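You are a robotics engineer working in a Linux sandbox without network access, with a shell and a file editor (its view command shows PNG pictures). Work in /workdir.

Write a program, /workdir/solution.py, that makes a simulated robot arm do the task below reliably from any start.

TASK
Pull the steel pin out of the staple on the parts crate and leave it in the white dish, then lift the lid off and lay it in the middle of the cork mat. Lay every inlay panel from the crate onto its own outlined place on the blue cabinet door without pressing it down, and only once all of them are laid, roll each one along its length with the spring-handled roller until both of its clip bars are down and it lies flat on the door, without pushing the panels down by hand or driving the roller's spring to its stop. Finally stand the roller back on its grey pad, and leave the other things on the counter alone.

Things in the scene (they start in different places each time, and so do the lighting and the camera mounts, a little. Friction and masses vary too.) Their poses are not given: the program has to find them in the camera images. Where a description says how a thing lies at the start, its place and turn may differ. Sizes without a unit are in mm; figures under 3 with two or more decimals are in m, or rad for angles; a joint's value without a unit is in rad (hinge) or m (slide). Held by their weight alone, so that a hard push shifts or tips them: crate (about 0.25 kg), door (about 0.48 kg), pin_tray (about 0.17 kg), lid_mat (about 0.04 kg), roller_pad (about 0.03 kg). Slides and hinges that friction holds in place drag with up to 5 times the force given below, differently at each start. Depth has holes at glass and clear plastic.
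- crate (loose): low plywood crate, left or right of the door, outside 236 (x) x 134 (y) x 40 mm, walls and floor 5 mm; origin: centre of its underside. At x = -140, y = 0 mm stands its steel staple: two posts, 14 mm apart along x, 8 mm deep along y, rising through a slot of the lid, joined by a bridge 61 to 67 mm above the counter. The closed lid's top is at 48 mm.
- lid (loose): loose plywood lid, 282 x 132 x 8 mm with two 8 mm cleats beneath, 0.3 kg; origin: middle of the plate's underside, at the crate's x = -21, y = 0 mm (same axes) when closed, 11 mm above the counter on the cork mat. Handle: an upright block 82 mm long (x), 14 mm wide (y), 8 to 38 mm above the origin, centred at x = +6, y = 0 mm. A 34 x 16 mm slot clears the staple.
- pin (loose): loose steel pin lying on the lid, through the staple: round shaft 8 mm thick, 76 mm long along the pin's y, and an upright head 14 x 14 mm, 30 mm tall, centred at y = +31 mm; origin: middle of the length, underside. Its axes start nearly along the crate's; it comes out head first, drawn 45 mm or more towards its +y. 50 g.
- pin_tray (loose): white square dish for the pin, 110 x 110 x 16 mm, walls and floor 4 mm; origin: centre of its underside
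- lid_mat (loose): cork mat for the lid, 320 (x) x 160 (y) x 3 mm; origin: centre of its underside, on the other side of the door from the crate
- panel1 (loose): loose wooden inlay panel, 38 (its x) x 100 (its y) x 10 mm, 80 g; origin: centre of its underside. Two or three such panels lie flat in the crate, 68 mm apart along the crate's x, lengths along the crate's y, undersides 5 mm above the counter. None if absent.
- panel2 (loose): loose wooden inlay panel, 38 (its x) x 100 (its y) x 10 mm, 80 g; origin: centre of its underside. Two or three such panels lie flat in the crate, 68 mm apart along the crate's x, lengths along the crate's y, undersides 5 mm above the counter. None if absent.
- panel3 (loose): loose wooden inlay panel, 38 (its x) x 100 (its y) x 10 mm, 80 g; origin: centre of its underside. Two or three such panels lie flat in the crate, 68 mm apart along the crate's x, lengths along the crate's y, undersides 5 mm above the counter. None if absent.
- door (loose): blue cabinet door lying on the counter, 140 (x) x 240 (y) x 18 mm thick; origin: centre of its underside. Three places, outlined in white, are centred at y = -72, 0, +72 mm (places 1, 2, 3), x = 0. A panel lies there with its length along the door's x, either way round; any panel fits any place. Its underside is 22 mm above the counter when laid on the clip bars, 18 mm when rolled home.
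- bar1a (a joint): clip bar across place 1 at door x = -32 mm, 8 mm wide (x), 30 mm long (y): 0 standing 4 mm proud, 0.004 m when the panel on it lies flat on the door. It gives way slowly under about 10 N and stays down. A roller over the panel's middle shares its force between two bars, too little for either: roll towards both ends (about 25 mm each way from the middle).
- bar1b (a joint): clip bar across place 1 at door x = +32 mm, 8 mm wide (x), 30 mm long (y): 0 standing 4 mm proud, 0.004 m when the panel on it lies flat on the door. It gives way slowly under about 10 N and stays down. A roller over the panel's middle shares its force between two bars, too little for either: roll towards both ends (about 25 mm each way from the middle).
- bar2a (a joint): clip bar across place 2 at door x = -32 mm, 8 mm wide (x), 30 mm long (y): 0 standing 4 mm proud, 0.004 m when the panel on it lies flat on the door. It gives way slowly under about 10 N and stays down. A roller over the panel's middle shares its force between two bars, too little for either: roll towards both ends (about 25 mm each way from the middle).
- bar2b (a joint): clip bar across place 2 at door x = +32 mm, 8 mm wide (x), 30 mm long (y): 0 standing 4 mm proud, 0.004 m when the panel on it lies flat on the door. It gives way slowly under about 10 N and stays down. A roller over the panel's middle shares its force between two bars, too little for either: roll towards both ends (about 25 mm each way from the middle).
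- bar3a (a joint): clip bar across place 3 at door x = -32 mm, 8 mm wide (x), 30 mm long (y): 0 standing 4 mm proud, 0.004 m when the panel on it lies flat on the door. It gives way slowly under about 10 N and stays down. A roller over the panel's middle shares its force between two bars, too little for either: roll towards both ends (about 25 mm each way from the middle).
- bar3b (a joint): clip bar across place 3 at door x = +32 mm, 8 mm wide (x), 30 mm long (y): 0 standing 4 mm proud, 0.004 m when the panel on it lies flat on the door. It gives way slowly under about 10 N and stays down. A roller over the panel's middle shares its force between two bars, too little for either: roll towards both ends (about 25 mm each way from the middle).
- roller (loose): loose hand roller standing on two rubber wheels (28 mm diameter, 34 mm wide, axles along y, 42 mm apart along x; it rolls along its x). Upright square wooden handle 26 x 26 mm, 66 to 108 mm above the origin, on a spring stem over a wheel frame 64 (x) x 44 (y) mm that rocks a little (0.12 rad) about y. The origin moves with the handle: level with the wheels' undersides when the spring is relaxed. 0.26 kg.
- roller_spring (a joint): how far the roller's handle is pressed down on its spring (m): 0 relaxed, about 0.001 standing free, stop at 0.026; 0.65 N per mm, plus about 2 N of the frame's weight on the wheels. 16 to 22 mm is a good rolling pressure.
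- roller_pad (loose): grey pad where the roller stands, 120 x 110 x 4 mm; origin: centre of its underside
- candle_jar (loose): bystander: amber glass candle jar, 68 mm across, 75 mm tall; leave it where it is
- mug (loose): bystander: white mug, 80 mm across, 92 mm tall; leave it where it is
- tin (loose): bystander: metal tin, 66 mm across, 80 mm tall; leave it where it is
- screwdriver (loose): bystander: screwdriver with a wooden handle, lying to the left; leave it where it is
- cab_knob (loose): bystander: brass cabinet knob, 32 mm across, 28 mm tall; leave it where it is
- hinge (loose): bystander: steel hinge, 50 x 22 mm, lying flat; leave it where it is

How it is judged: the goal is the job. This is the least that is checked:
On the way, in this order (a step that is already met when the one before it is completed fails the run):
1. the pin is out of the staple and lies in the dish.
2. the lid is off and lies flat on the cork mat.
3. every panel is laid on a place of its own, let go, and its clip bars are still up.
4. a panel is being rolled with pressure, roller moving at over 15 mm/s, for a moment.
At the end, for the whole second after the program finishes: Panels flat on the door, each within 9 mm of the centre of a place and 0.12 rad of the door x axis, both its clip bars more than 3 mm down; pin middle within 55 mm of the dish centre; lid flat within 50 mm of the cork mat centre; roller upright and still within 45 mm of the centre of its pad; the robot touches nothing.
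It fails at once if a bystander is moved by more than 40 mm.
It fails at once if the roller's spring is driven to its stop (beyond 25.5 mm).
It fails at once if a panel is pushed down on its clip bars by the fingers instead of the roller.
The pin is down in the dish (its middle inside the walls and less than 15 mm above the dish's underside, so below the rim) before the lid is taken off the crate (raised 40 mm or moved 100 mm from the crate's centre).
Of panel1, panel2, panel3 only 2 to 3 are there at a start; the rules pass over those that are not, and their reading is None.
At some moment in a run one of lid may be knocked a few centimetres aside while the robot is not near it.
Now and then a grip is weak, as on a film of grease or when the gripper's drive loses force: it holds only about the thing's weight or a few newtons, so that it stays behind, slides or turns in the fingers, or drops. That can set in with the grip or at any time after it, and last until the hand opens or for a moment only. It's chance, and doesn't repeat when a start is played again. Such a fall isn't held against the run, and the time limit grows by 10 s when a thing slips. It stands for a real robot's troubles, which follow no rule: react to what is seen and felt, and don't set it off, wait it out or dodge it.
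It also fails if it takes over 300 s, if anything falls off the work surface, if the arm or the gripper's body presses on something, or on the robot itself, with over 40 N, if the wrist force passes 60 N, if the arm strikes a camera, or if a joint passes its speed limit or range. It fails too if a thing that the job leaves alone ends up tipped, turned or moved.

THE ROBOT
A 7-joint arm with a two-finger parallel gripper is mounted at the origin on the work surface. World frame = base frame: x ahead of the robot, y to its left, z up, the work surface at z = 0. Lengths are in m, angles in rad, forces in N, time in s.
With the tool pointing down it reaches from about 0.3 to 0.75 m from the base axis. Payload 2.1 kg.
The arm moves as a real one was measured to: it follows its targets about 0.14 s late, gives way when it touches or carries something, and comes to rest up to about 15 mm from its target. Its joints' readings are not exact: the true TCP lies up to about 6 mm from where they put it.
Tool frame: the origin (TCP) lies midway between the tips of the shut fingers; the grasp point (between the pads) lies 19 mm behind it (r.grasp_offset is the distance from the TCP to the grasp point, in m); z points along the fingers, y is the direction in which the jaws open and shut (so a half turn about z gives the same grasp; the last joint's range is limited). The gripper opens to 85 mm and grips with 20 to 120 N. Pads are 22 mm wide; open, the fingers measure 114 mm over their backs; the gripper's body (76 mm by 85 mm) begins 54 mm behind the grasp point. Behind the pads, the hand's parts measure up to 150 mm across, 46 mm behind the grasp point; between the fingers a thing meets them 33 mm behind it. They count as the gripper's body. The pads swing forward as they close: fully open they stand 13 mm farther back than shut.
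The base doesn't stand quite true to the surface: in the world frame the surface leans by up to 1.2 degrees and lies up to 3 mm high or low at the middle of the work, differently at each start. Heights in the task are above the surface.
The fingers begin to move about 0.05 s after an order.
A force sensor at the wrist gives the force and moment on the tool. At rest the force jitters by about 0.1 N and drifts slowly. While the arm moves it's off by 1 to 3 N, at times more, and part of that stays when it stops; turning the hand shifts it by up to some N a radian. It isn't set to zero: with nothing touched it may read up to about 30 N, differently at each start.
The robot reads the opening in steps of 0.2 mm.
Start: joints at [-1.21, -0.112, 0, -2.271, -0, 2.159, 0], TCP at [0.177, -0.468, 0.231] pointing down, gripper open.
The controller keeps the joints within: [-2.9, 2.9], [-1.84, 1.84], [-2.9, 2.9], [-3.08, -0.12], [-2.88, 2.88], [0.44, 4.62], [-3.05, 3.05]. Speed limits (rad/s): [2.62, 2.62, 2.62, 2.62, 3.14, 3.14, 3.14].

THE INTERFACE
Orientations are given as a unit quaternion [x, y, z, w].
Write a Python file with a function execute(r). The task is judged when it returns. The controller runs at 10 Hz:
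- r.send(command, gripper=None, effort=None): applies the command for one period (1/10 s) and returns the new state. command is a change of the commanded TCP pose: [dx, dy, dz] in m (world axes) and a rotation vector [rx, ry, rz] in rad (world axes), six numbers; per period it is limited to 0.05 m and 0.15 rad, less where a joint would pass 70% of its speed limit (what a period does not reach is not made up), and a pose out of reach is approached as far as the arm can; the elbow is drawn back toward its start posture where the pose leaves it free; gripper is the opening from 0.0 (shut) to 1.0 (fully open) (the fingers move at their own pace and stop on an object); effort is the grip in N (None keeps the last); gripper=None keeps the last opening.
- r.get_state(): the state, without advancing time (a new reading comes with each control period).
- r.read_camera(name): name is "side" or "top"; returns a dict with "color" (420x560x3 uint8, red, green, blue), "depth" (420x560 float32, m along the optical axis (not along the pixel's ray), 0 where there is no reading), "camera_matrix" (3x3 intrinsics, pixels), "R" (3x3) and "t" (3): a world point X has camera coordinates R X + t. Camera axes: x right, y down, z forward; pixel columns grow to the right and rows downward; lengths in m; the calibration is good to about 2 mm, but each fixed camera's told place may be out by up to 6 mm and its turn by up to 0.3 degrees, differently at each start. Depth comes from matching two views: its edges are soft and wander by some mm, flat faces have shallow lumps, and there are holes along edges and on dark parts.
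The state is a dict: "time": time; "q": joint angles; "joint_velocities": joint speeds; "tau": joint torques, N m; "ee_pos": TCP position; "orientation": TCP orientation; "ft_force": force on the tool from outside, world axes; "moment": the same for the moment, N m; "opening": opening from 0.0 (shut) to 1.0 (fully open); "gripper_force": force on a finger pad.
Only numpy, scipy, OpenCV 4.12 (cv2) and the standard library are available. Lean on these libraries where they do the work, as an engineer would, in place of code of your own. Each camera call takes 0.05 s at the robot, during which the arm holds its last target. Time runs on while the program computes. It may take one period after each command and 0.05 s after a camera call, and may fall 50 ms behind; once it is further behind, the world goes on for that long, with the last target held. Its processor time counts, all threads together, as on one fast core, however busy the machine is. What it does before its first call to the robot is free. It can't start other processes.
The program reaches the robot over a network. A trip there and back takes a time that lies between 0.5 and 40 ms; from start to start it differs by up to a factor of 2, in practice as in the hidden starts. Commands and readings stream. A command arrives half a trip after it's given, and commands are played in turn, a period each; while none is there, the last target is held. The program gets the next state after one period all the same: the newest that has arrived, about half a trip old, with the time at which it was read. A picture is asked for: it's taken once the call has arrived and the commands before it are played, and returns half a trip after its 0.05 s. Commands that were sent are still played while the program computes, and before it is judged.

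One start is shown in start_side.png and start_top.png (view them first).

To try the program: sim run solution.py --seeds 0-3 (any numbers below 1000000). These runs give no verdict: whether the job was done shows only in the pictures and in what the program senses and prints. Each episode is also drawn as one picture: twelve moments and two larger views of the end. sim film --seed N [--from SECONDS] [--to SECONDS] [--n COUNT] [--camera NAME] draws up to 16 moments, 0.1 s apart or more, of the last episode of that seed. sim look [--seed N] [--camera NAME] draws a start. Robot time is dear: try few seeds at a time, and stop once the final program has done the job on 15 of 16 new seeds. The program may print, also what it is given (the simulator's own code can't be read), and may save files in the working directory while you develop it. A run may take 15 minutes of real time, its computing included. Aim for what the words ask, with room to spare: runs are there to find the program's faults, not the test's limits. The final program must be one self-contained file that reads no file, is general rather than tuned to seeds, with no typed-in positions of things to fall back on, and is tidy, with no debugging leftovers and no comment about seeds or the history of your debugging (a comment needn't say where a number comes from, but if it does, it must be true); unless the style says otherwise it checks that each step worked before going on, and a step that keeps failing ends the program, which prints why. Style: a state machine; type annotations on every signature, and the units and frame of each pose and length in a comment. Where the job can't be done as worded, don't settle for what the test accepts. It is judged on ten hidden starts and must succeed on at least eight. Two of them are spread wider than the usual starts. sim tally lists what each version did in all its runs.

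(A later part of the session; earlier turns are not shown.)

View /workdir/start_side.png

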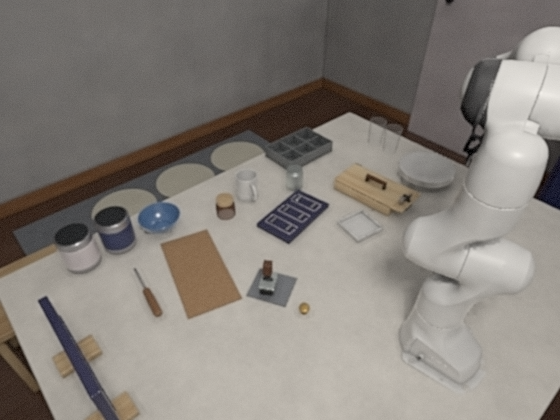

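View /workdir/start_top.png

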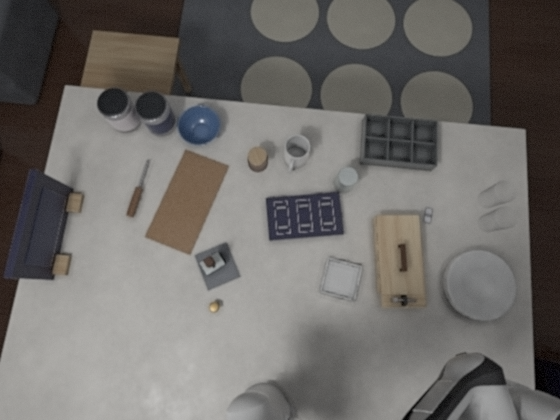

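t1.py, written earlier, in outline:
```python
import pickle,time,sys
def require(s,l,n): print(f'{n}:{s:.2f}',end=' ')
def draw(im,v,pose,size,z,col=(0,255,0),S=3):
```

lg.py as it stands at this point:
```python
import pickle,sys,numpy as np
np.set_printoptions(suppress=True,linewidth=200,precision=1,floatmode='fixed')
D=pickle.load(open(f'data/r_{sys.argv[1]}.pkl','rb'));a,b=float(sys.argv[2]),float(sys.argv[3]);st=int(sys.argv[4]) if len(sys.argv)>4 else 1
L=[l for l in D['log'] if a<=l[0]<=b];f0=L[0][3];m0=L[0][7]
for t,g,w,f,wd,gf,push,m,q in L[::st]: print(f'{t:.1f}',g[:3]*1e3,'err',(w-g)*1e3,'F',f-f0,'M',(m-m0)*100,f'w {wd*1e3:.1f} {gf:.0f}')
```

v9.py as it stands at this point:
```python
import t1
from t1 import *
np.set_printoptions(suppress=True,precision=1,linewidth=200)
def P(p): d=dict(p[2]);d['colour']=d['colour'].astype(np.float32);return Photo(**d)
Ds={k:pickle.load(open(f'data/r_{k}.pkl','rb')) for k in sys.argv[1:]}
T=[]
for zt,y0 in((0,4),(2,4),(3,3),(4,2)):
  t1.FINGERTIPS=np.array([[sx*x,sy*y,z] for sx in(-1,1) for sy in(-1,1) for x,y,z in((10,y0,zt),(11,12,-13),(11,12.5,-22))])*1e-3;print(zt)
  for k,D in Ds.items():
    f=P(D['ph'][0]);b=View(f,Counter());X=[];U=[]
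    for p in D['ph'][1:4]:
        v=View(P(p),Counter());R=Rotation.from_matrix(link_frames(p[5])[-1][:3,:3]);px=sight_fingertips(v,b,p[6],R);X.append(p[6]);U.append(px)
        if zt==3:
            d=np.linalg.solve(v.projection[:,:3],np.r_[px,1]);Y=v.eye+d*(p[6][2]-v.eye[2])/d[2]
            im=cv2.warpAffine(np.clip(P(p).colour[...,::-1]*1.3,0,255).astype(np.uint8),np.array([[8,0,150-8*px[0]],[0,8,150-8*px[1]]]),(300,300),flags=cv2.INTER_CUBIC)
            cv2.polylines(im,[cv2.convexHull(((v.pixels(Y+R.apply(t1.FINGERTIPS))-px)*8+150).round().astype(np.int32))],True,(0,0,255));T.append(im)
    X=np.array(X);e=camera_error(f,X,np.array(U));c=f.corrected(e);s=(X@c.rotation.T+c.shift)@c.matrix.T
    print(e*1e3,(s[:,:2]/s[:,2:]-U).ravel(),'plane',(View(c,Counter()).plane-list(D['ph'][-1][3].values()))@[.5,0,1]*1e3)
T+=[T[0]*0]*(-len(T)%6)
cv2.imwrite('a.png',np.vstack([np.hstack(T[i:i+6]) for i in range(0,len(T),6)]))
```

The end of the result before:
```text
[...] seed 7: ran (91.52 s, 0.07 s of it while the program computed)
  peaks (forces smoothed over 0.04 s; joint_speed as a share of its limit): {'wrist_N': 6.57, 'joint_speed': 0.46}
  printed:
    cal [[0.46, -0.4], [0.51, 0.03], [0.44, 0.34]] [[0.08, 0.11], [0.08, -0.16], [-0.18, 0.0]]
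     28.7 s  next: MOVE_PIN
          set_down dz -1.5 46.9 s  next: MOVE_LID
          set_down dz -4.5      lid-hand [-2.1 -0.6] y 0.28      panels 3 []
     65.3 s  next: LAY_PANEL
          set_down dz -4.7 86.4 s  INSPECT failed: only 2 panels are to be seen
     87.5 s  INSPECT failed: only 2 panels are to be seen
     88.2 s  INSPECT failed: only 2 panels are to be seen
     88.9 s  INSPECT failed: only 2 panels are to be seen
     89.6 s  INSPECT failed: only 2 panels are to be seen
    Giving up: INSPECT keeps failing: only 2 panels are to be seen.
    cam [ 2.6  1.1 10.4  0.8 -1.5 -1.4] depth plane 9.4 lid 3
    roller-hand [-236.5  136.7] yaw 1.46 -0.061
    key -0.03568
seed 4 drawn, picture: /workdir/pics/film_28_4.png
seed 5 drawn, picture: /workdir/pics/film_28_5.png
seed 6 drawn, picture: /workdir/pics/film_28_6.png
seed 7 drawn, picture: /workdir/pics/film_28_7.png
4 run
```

```bash
cd /workdir; cat > t3.py <<'E'
from t1 import *
def PV(p): d=dict(p[2]);d['colour']=d['colour'].astype(np.float32);ph=Photo(**d).corrected(p[4]);return ph,View(ph,Counter(**p[3]))
if __name__=='__main__':
 T=[]
 for k in sys.argv[1:]:
    D=pickle.load(open(f'data/r_{k}.pkl','rb'));ph,v=PV(D['ph'][-1]);im=big(ph);w=D['rel'][-1][1];h=Pose(*w[[0,1,3]])
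    p,_=v.refine([v.edge(v.red_excess,PANEL_SIZE,.028,.023,h)],h,.008,.06);print(np.round((p.xy-h.xy)*1e3,1),v.read(v.redness,patch((.08,.02),.028),p).mean())
    draw(im,v,h,PANEL_SIZE,.028)
    r=cv2.resize(cv2.applyColorMap(np.clip((v.redness)/.1*255,0,255).astype(np.uint8),cv2.COLORMAP_TURBO),None,fx=3,fy=3,interpolation=cv2.INTER_NEAREST)
    T.append(np.hstack([im[480:900,330:1380],r[480:900,330:1380]]))
 cv2.imwrite('a.png',np.vstack(T))
E
python3 t3.py -0.02935 0.06712 -0.00658 -0.03568; python3 lg.py 0.06712 73.5 76
```

View /workdir/a.png

```text
[-9.1  2. ] -0.00056430127
[-6.9 -0.9] -0.0002801466
[-0.3  8.5] -0.0005302506
[6.7 9.1] -6.619349e-05
73.5 [ 465.7 -300.5   50.0] err [ 0.5  1.5  1.8 -2.8] F [0.0 0.0 0.0] M [0.0 0.0 0.0] w 52.1 0
73.6 [ 465.7 -300.5   50.0] err [ 2.0  0.6  2.8 -3.8] F [-0.1  0.4 -0.7] M [-0.1  0.5  0.7] w 52.1 0
73.7 [ 465.7 -300.5   50.0] err [ 2.5  0.4  2.9 -4.8] F [-0.3  0.5 -0.7] M [ 0.2  1.7 -0.7] w 52.1 0
73.8 [ 465.7 -300.5   50.0] err [ 2.4  0.6  2.5 -5.6] F [-0.3  0.5 -0.8] M [3.0 2.6 0.1] w 52.1 0
73.9 [ 465.7 -300.5   50.0] err [ 2.3  1.0  1.9 -5.8] F [-0.1  0.3 -0.7] M [ 0.4  2.7 -0.4] w 52.1 0
74.0 [ 465.7 -300.5   50.0] err [ 2.0  1.0  1.6 -1.4] F [-0.4  0.2 -0.7] M [ 1.8  0.6 -0.1] w 52.1 0
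74.1 [ 465.7 -300.5   50.0] err [1.4 1.0 1.1 5.8] F [-0.0  0.7 -0.7] M [ 1.1  0.4 -1.7] w 52.1 0
74.2 [ 465.7 -300.5   47.5] err [1.1 1.2 3.1 7.5] F [ 0.3  0.2 -0.6] M [ 0.6  0.5 -1.1] w 52.1 0
74.3 [ 465.7 -300.5   45.0] err [1.0 1.8 4.6 7.7] F [ 0.2  0.2 -0.4] M [ 2.8 -0.2  0.4] w 52.1 0
74.4 [ 465.7 -300.5   42.5] err [0.6 1.8 5.3 6.4] F [ 0.2  0.2 -0.4] M [3.9 1.6 1.8] w 52.1 0
74.5 [ 465.7 -300.5   40.0] err [-0.1  1.1  5.4  3.9] F [-0.2  0.5 -1.3] M [ 2.6  0.8 -0.3] w 52.1 0
74.6 [ 465.7 -300.5   37.5] err [-0.9  0.4  4.9  1.0] F [-0.1 -0.1 -0.4] M [ 2.0  2.5 -0.9] w 52.1 0
74.7 [ 465.7 -300.5   35.0] err [-1.6 -0.1  4.3 -1.1] F [-0.3 -0.1 -1.2] M [0.9 3.9 0.1] w 52.1 0
74.8 [ 465.7 -300.5   32.5] err [-1.8 -0.1  3.7 -1.8] F [ 0.1  0.1 -0.9] M [ 0.2  1.8 -0.5] w 52.1 0
74.9 [ 465.7 -300.5   30.0] err [-1.6  0.5  3.4 -1.0] F [ 0.1  0.3 -0.5] M [2.4 1.0 0.3] w 52.1 0
75.0 [ 465.7 -300.5   27.5] err [-1.3  1.3  3.3 -0.2] F [ 0.3  0.8 -0.6] M [2.3 2.1 0.6] w 52.1 0
75.1 [ 465.7 -300.5   25.0] err [-1.1  1.9  3.4 -0.7] F [-0.2  0.6  0.1] M [4.1 0.6 0.4] w 52.1 0
75.2 [ 465.7 -300.5   22.5] err [-0.8  2.5  3.5 -0.4] F [ 0.2  0.3 -1.2] M [ 2.9  0.4 -0.7] w 52.1 0
75.3 [ 465.7 -300.5   20.0] err [-0.0  2.6  3.6  0.6] F [-0.1  0.4 -0.7] M [4.4 0.4 1.8] w 52.1 0
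75.4 [ 465.7 -300.5   17.5] err [ 0.5  2.1  3.7 -0.3] F [-0.2  0.7 -1.1] M [ 4.1 -0.9  0.3] w 52.1 0
75.5 [ 465.7 -300.5   15.0] err [ 0.5  1.0  3.6 -3.0] F [-0.2  0.8 -1.0] M [ 3.4 -0.8  0.6] w 52.1 0
75.6 [ 465.7 -300.5   12.5] err [ 0.1 -0.2  3.5 -6.1] F [ 0.2  1.0 -0.5] M [-0.5  1.5  0.5] w 52.1 0
75.7 [ 465.7 -300.5   10.0] err [ 0.1 -0.9  3.9 -7.7] F [-0.2  1.3  4.5] M [26.5 32.3 -4.9] w 52.1 2
75.8 [ 465.7 -300.5   13.9] err [ 0.9 -1.4 -0.6 -4.1] F [ 0.1  0.6 -0.8] M [2.6 0.0 0.1] w 52.1 0
75.9 [ 465.7 -300.5   13.9] err [ 0.7 -2.3 -0.9  3.5] F [ 0.1  0.1 -0.2] M [ 3.8 -0.9 -0.2] w 52.1 0
76.0 [ 465.7 -300.5   13.9] err [ 0.9 -2.9 -0.7  5.7] F [-0.1  0.4 -0.8] M [ 3.3 -0.9  1.0] w 52.1 0
```

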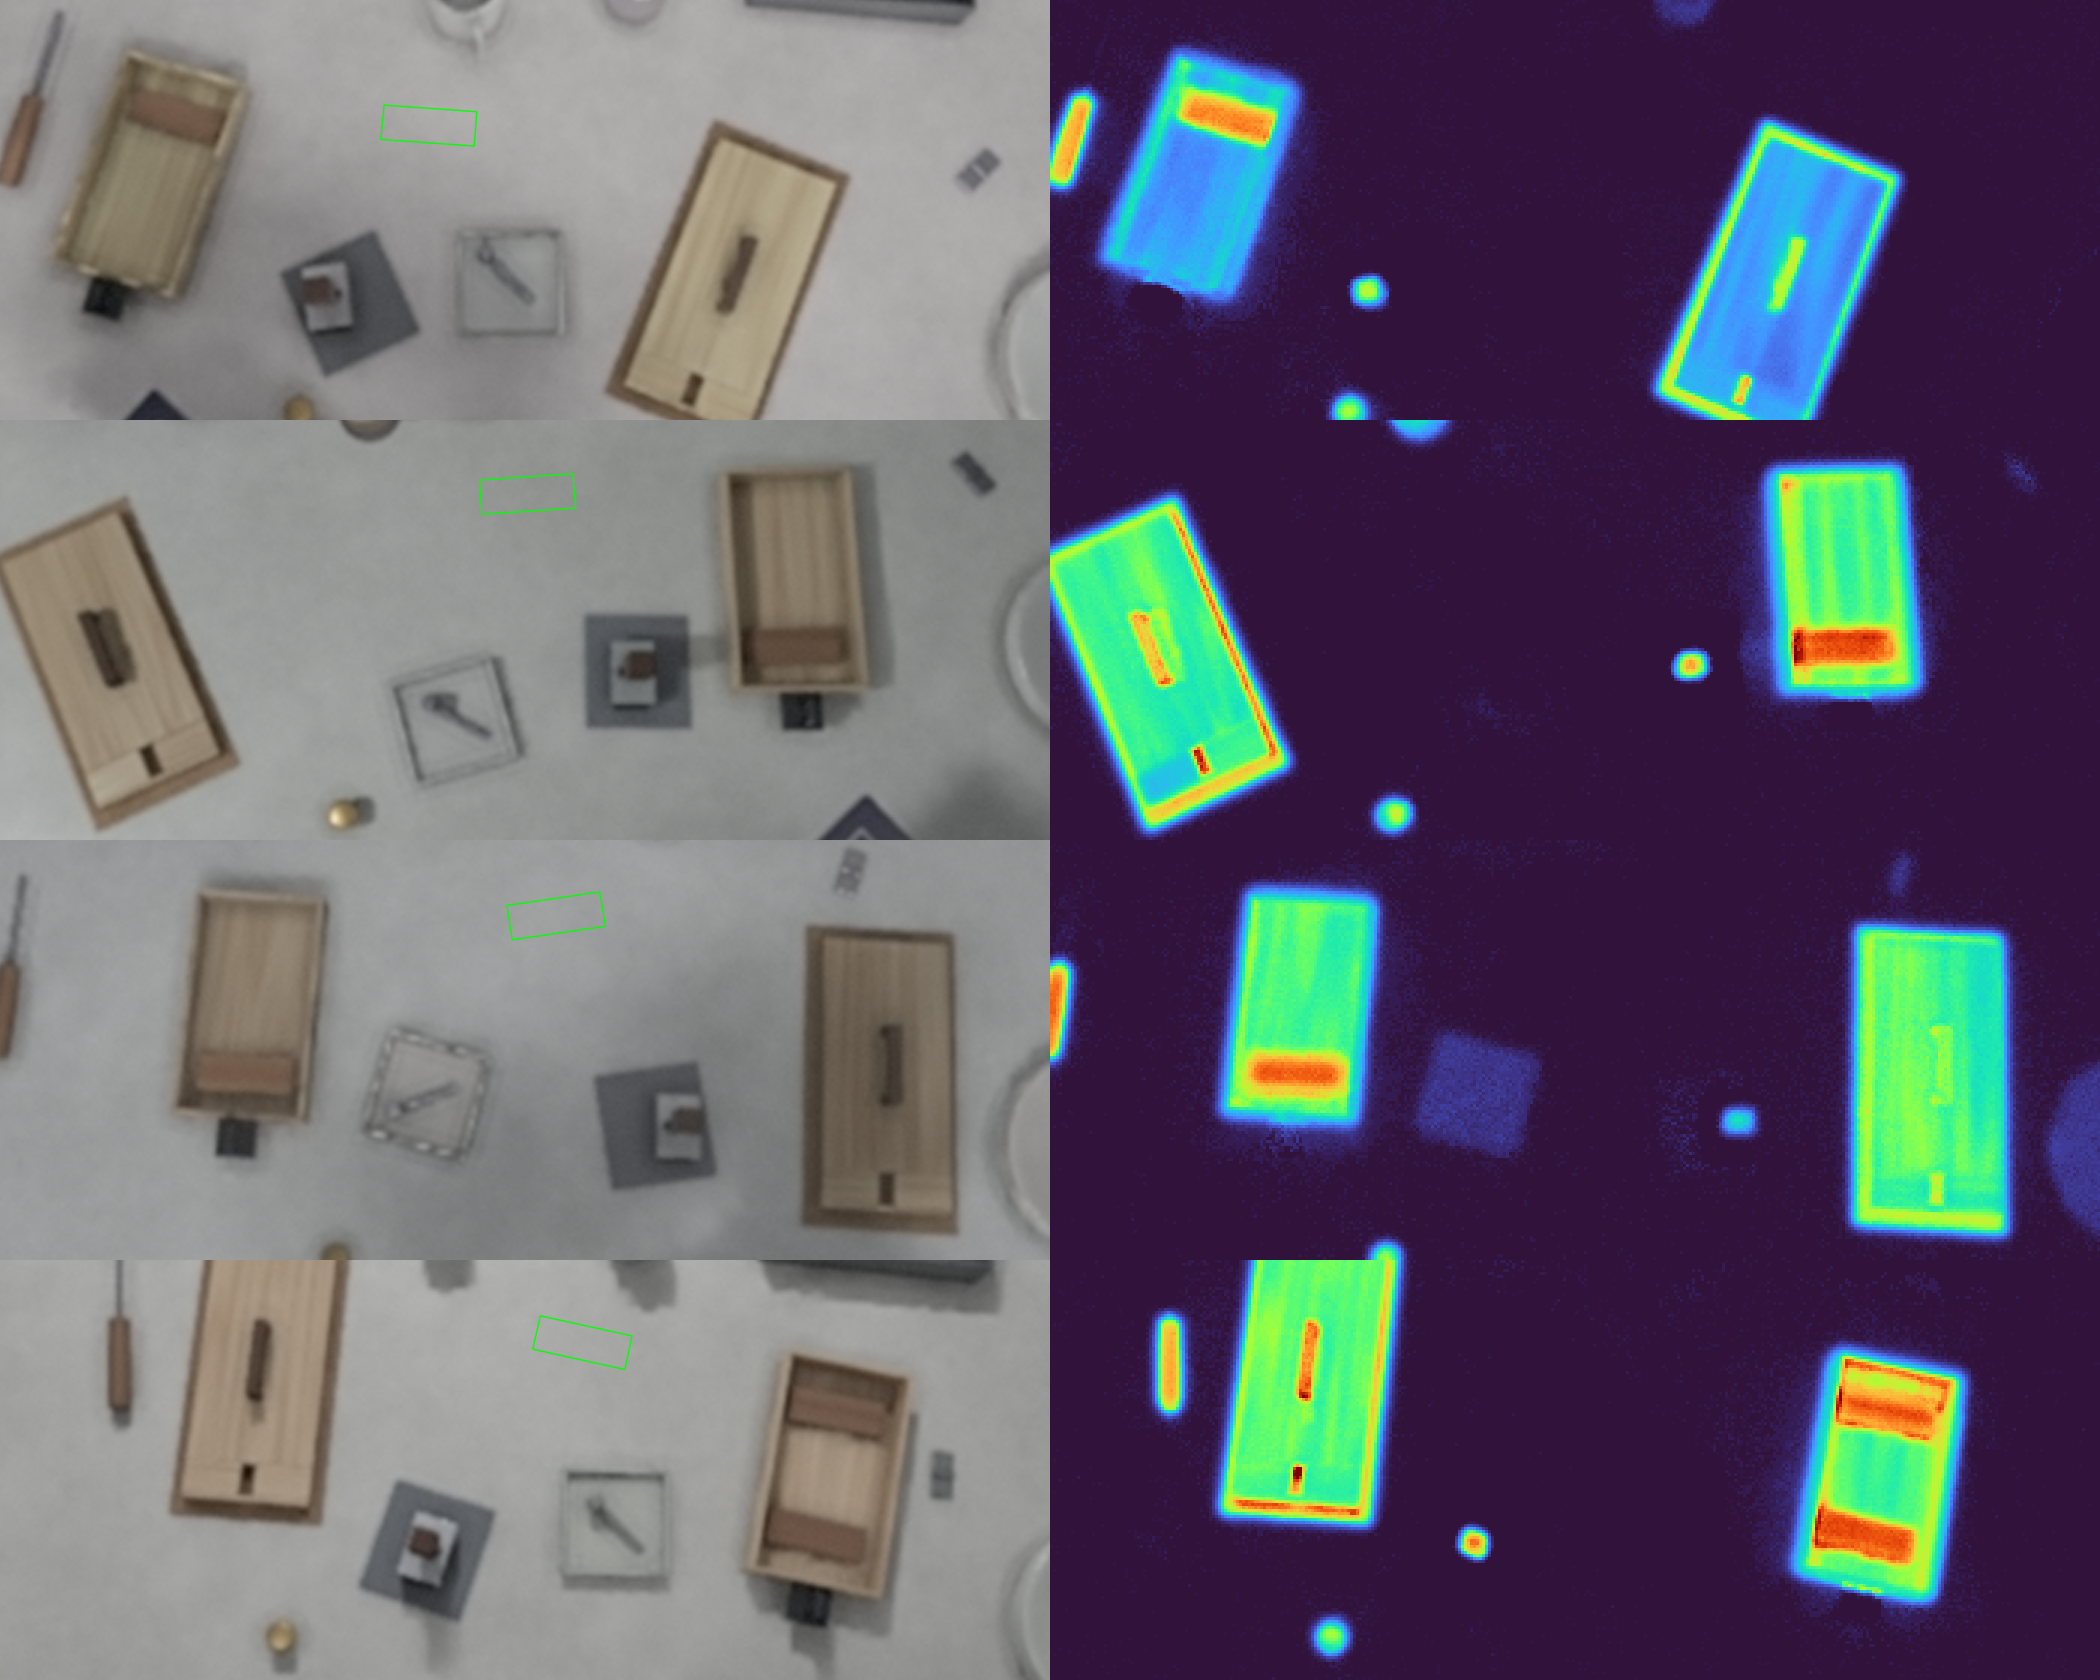

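```bash
cd /workdir; cat > t4.py <<'E'
from t3 import *
import t1,glob
t1.require=lambda *a:None
T=[]
for k in sys.argv[1:]:
    D=pickle.load(open(f'data/r_{k}.pkl','rb'));last=D['ph'][-1];p0=list(D['ph'][0]);p0[3:5]=last[3:5];_,v0=PV(p0)
    crate=find_lid(v0)[0].shifted(.021)
    for p in D['ph']:
        if p[1]!=3: continue
        ph,v=PV(p);lid,top=find_lid(v)
        if top<.03: break
    red=panel_redness(v,crate);P=find_panels(v,v0,within(v,crate,(.266,.164),.02),red,within(v,lid,(.29,.14),top))
    print(k,round(red,3),[(np.round(crate.local(q.pose.xy)*1e3,1).tolist(),round(float(wrap(q.pose.yaw-crate.yaw+np.pi/2)),3)) for q in P])
    im=big(ph,5)
    for q in P: draw(im,v,q.pose,PANEL_SIZE,q.top,S=5)
    u=(v.pixels(np.r_[crate.xy,.02])*5).astype(int);cr=lambda a:a[u[1]-225:u[1]+225,u[0]-165:u[0]+165]
    cm=lambda a:cv2.resize(cv2.applyColorMap(np.clip(a*255,0,255).astype(np.uint8),cv2.COLORMAP_TURBO),None,fx=5,fy=5,interpolation=cv2.INTER_NEAREST)
    T.append(np.vstack([np.clip(cr(im)*1.3,0,255).astype(np.uint8),cr(cm(v.red_excess/.25)),cr(cm((v.redness/(np.maximum(v.warmth,0)+.02)-.1)/.6)),cr(cm(v.height/.04))]))
cv2.imwrite('a.png',np.hstack(T))
E
python3 t4.py 0.01606 0.06549 -0.02935 0.06712 -0.00658 -0.03568 | sed 's/[a-z ]*:[0-9.]* //g'
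```

View /workdir/a.png

```text
0.01606 0.058 [([-70.2, -1.7], -0.047), ([66.6, -0.3], -0.064), ([0.9, -2.7], 0.002)]
0.06549 0.058 [([-59.5, -2.4], 0.001), ([8.2, 1.6], -0.014)]
-0.02935 0.048 [([68.1, -0.7], -0.031), ([3.1, 1.0], 0.0)]
0.06712 0.062 [([-60.8, -1.2], -0.038), ([77.6, 17.2], 0.025)]
-0.00658 0.056 [([-70.7, 9.3], 0.017), ([-3.4, -2.3], -0.009)]
-0.03568 0.062 [([-67.4, 4.6], -0.021), ([-3.7, 2.7], -0.077), ([67.7, 2.2], -0.0)]
```

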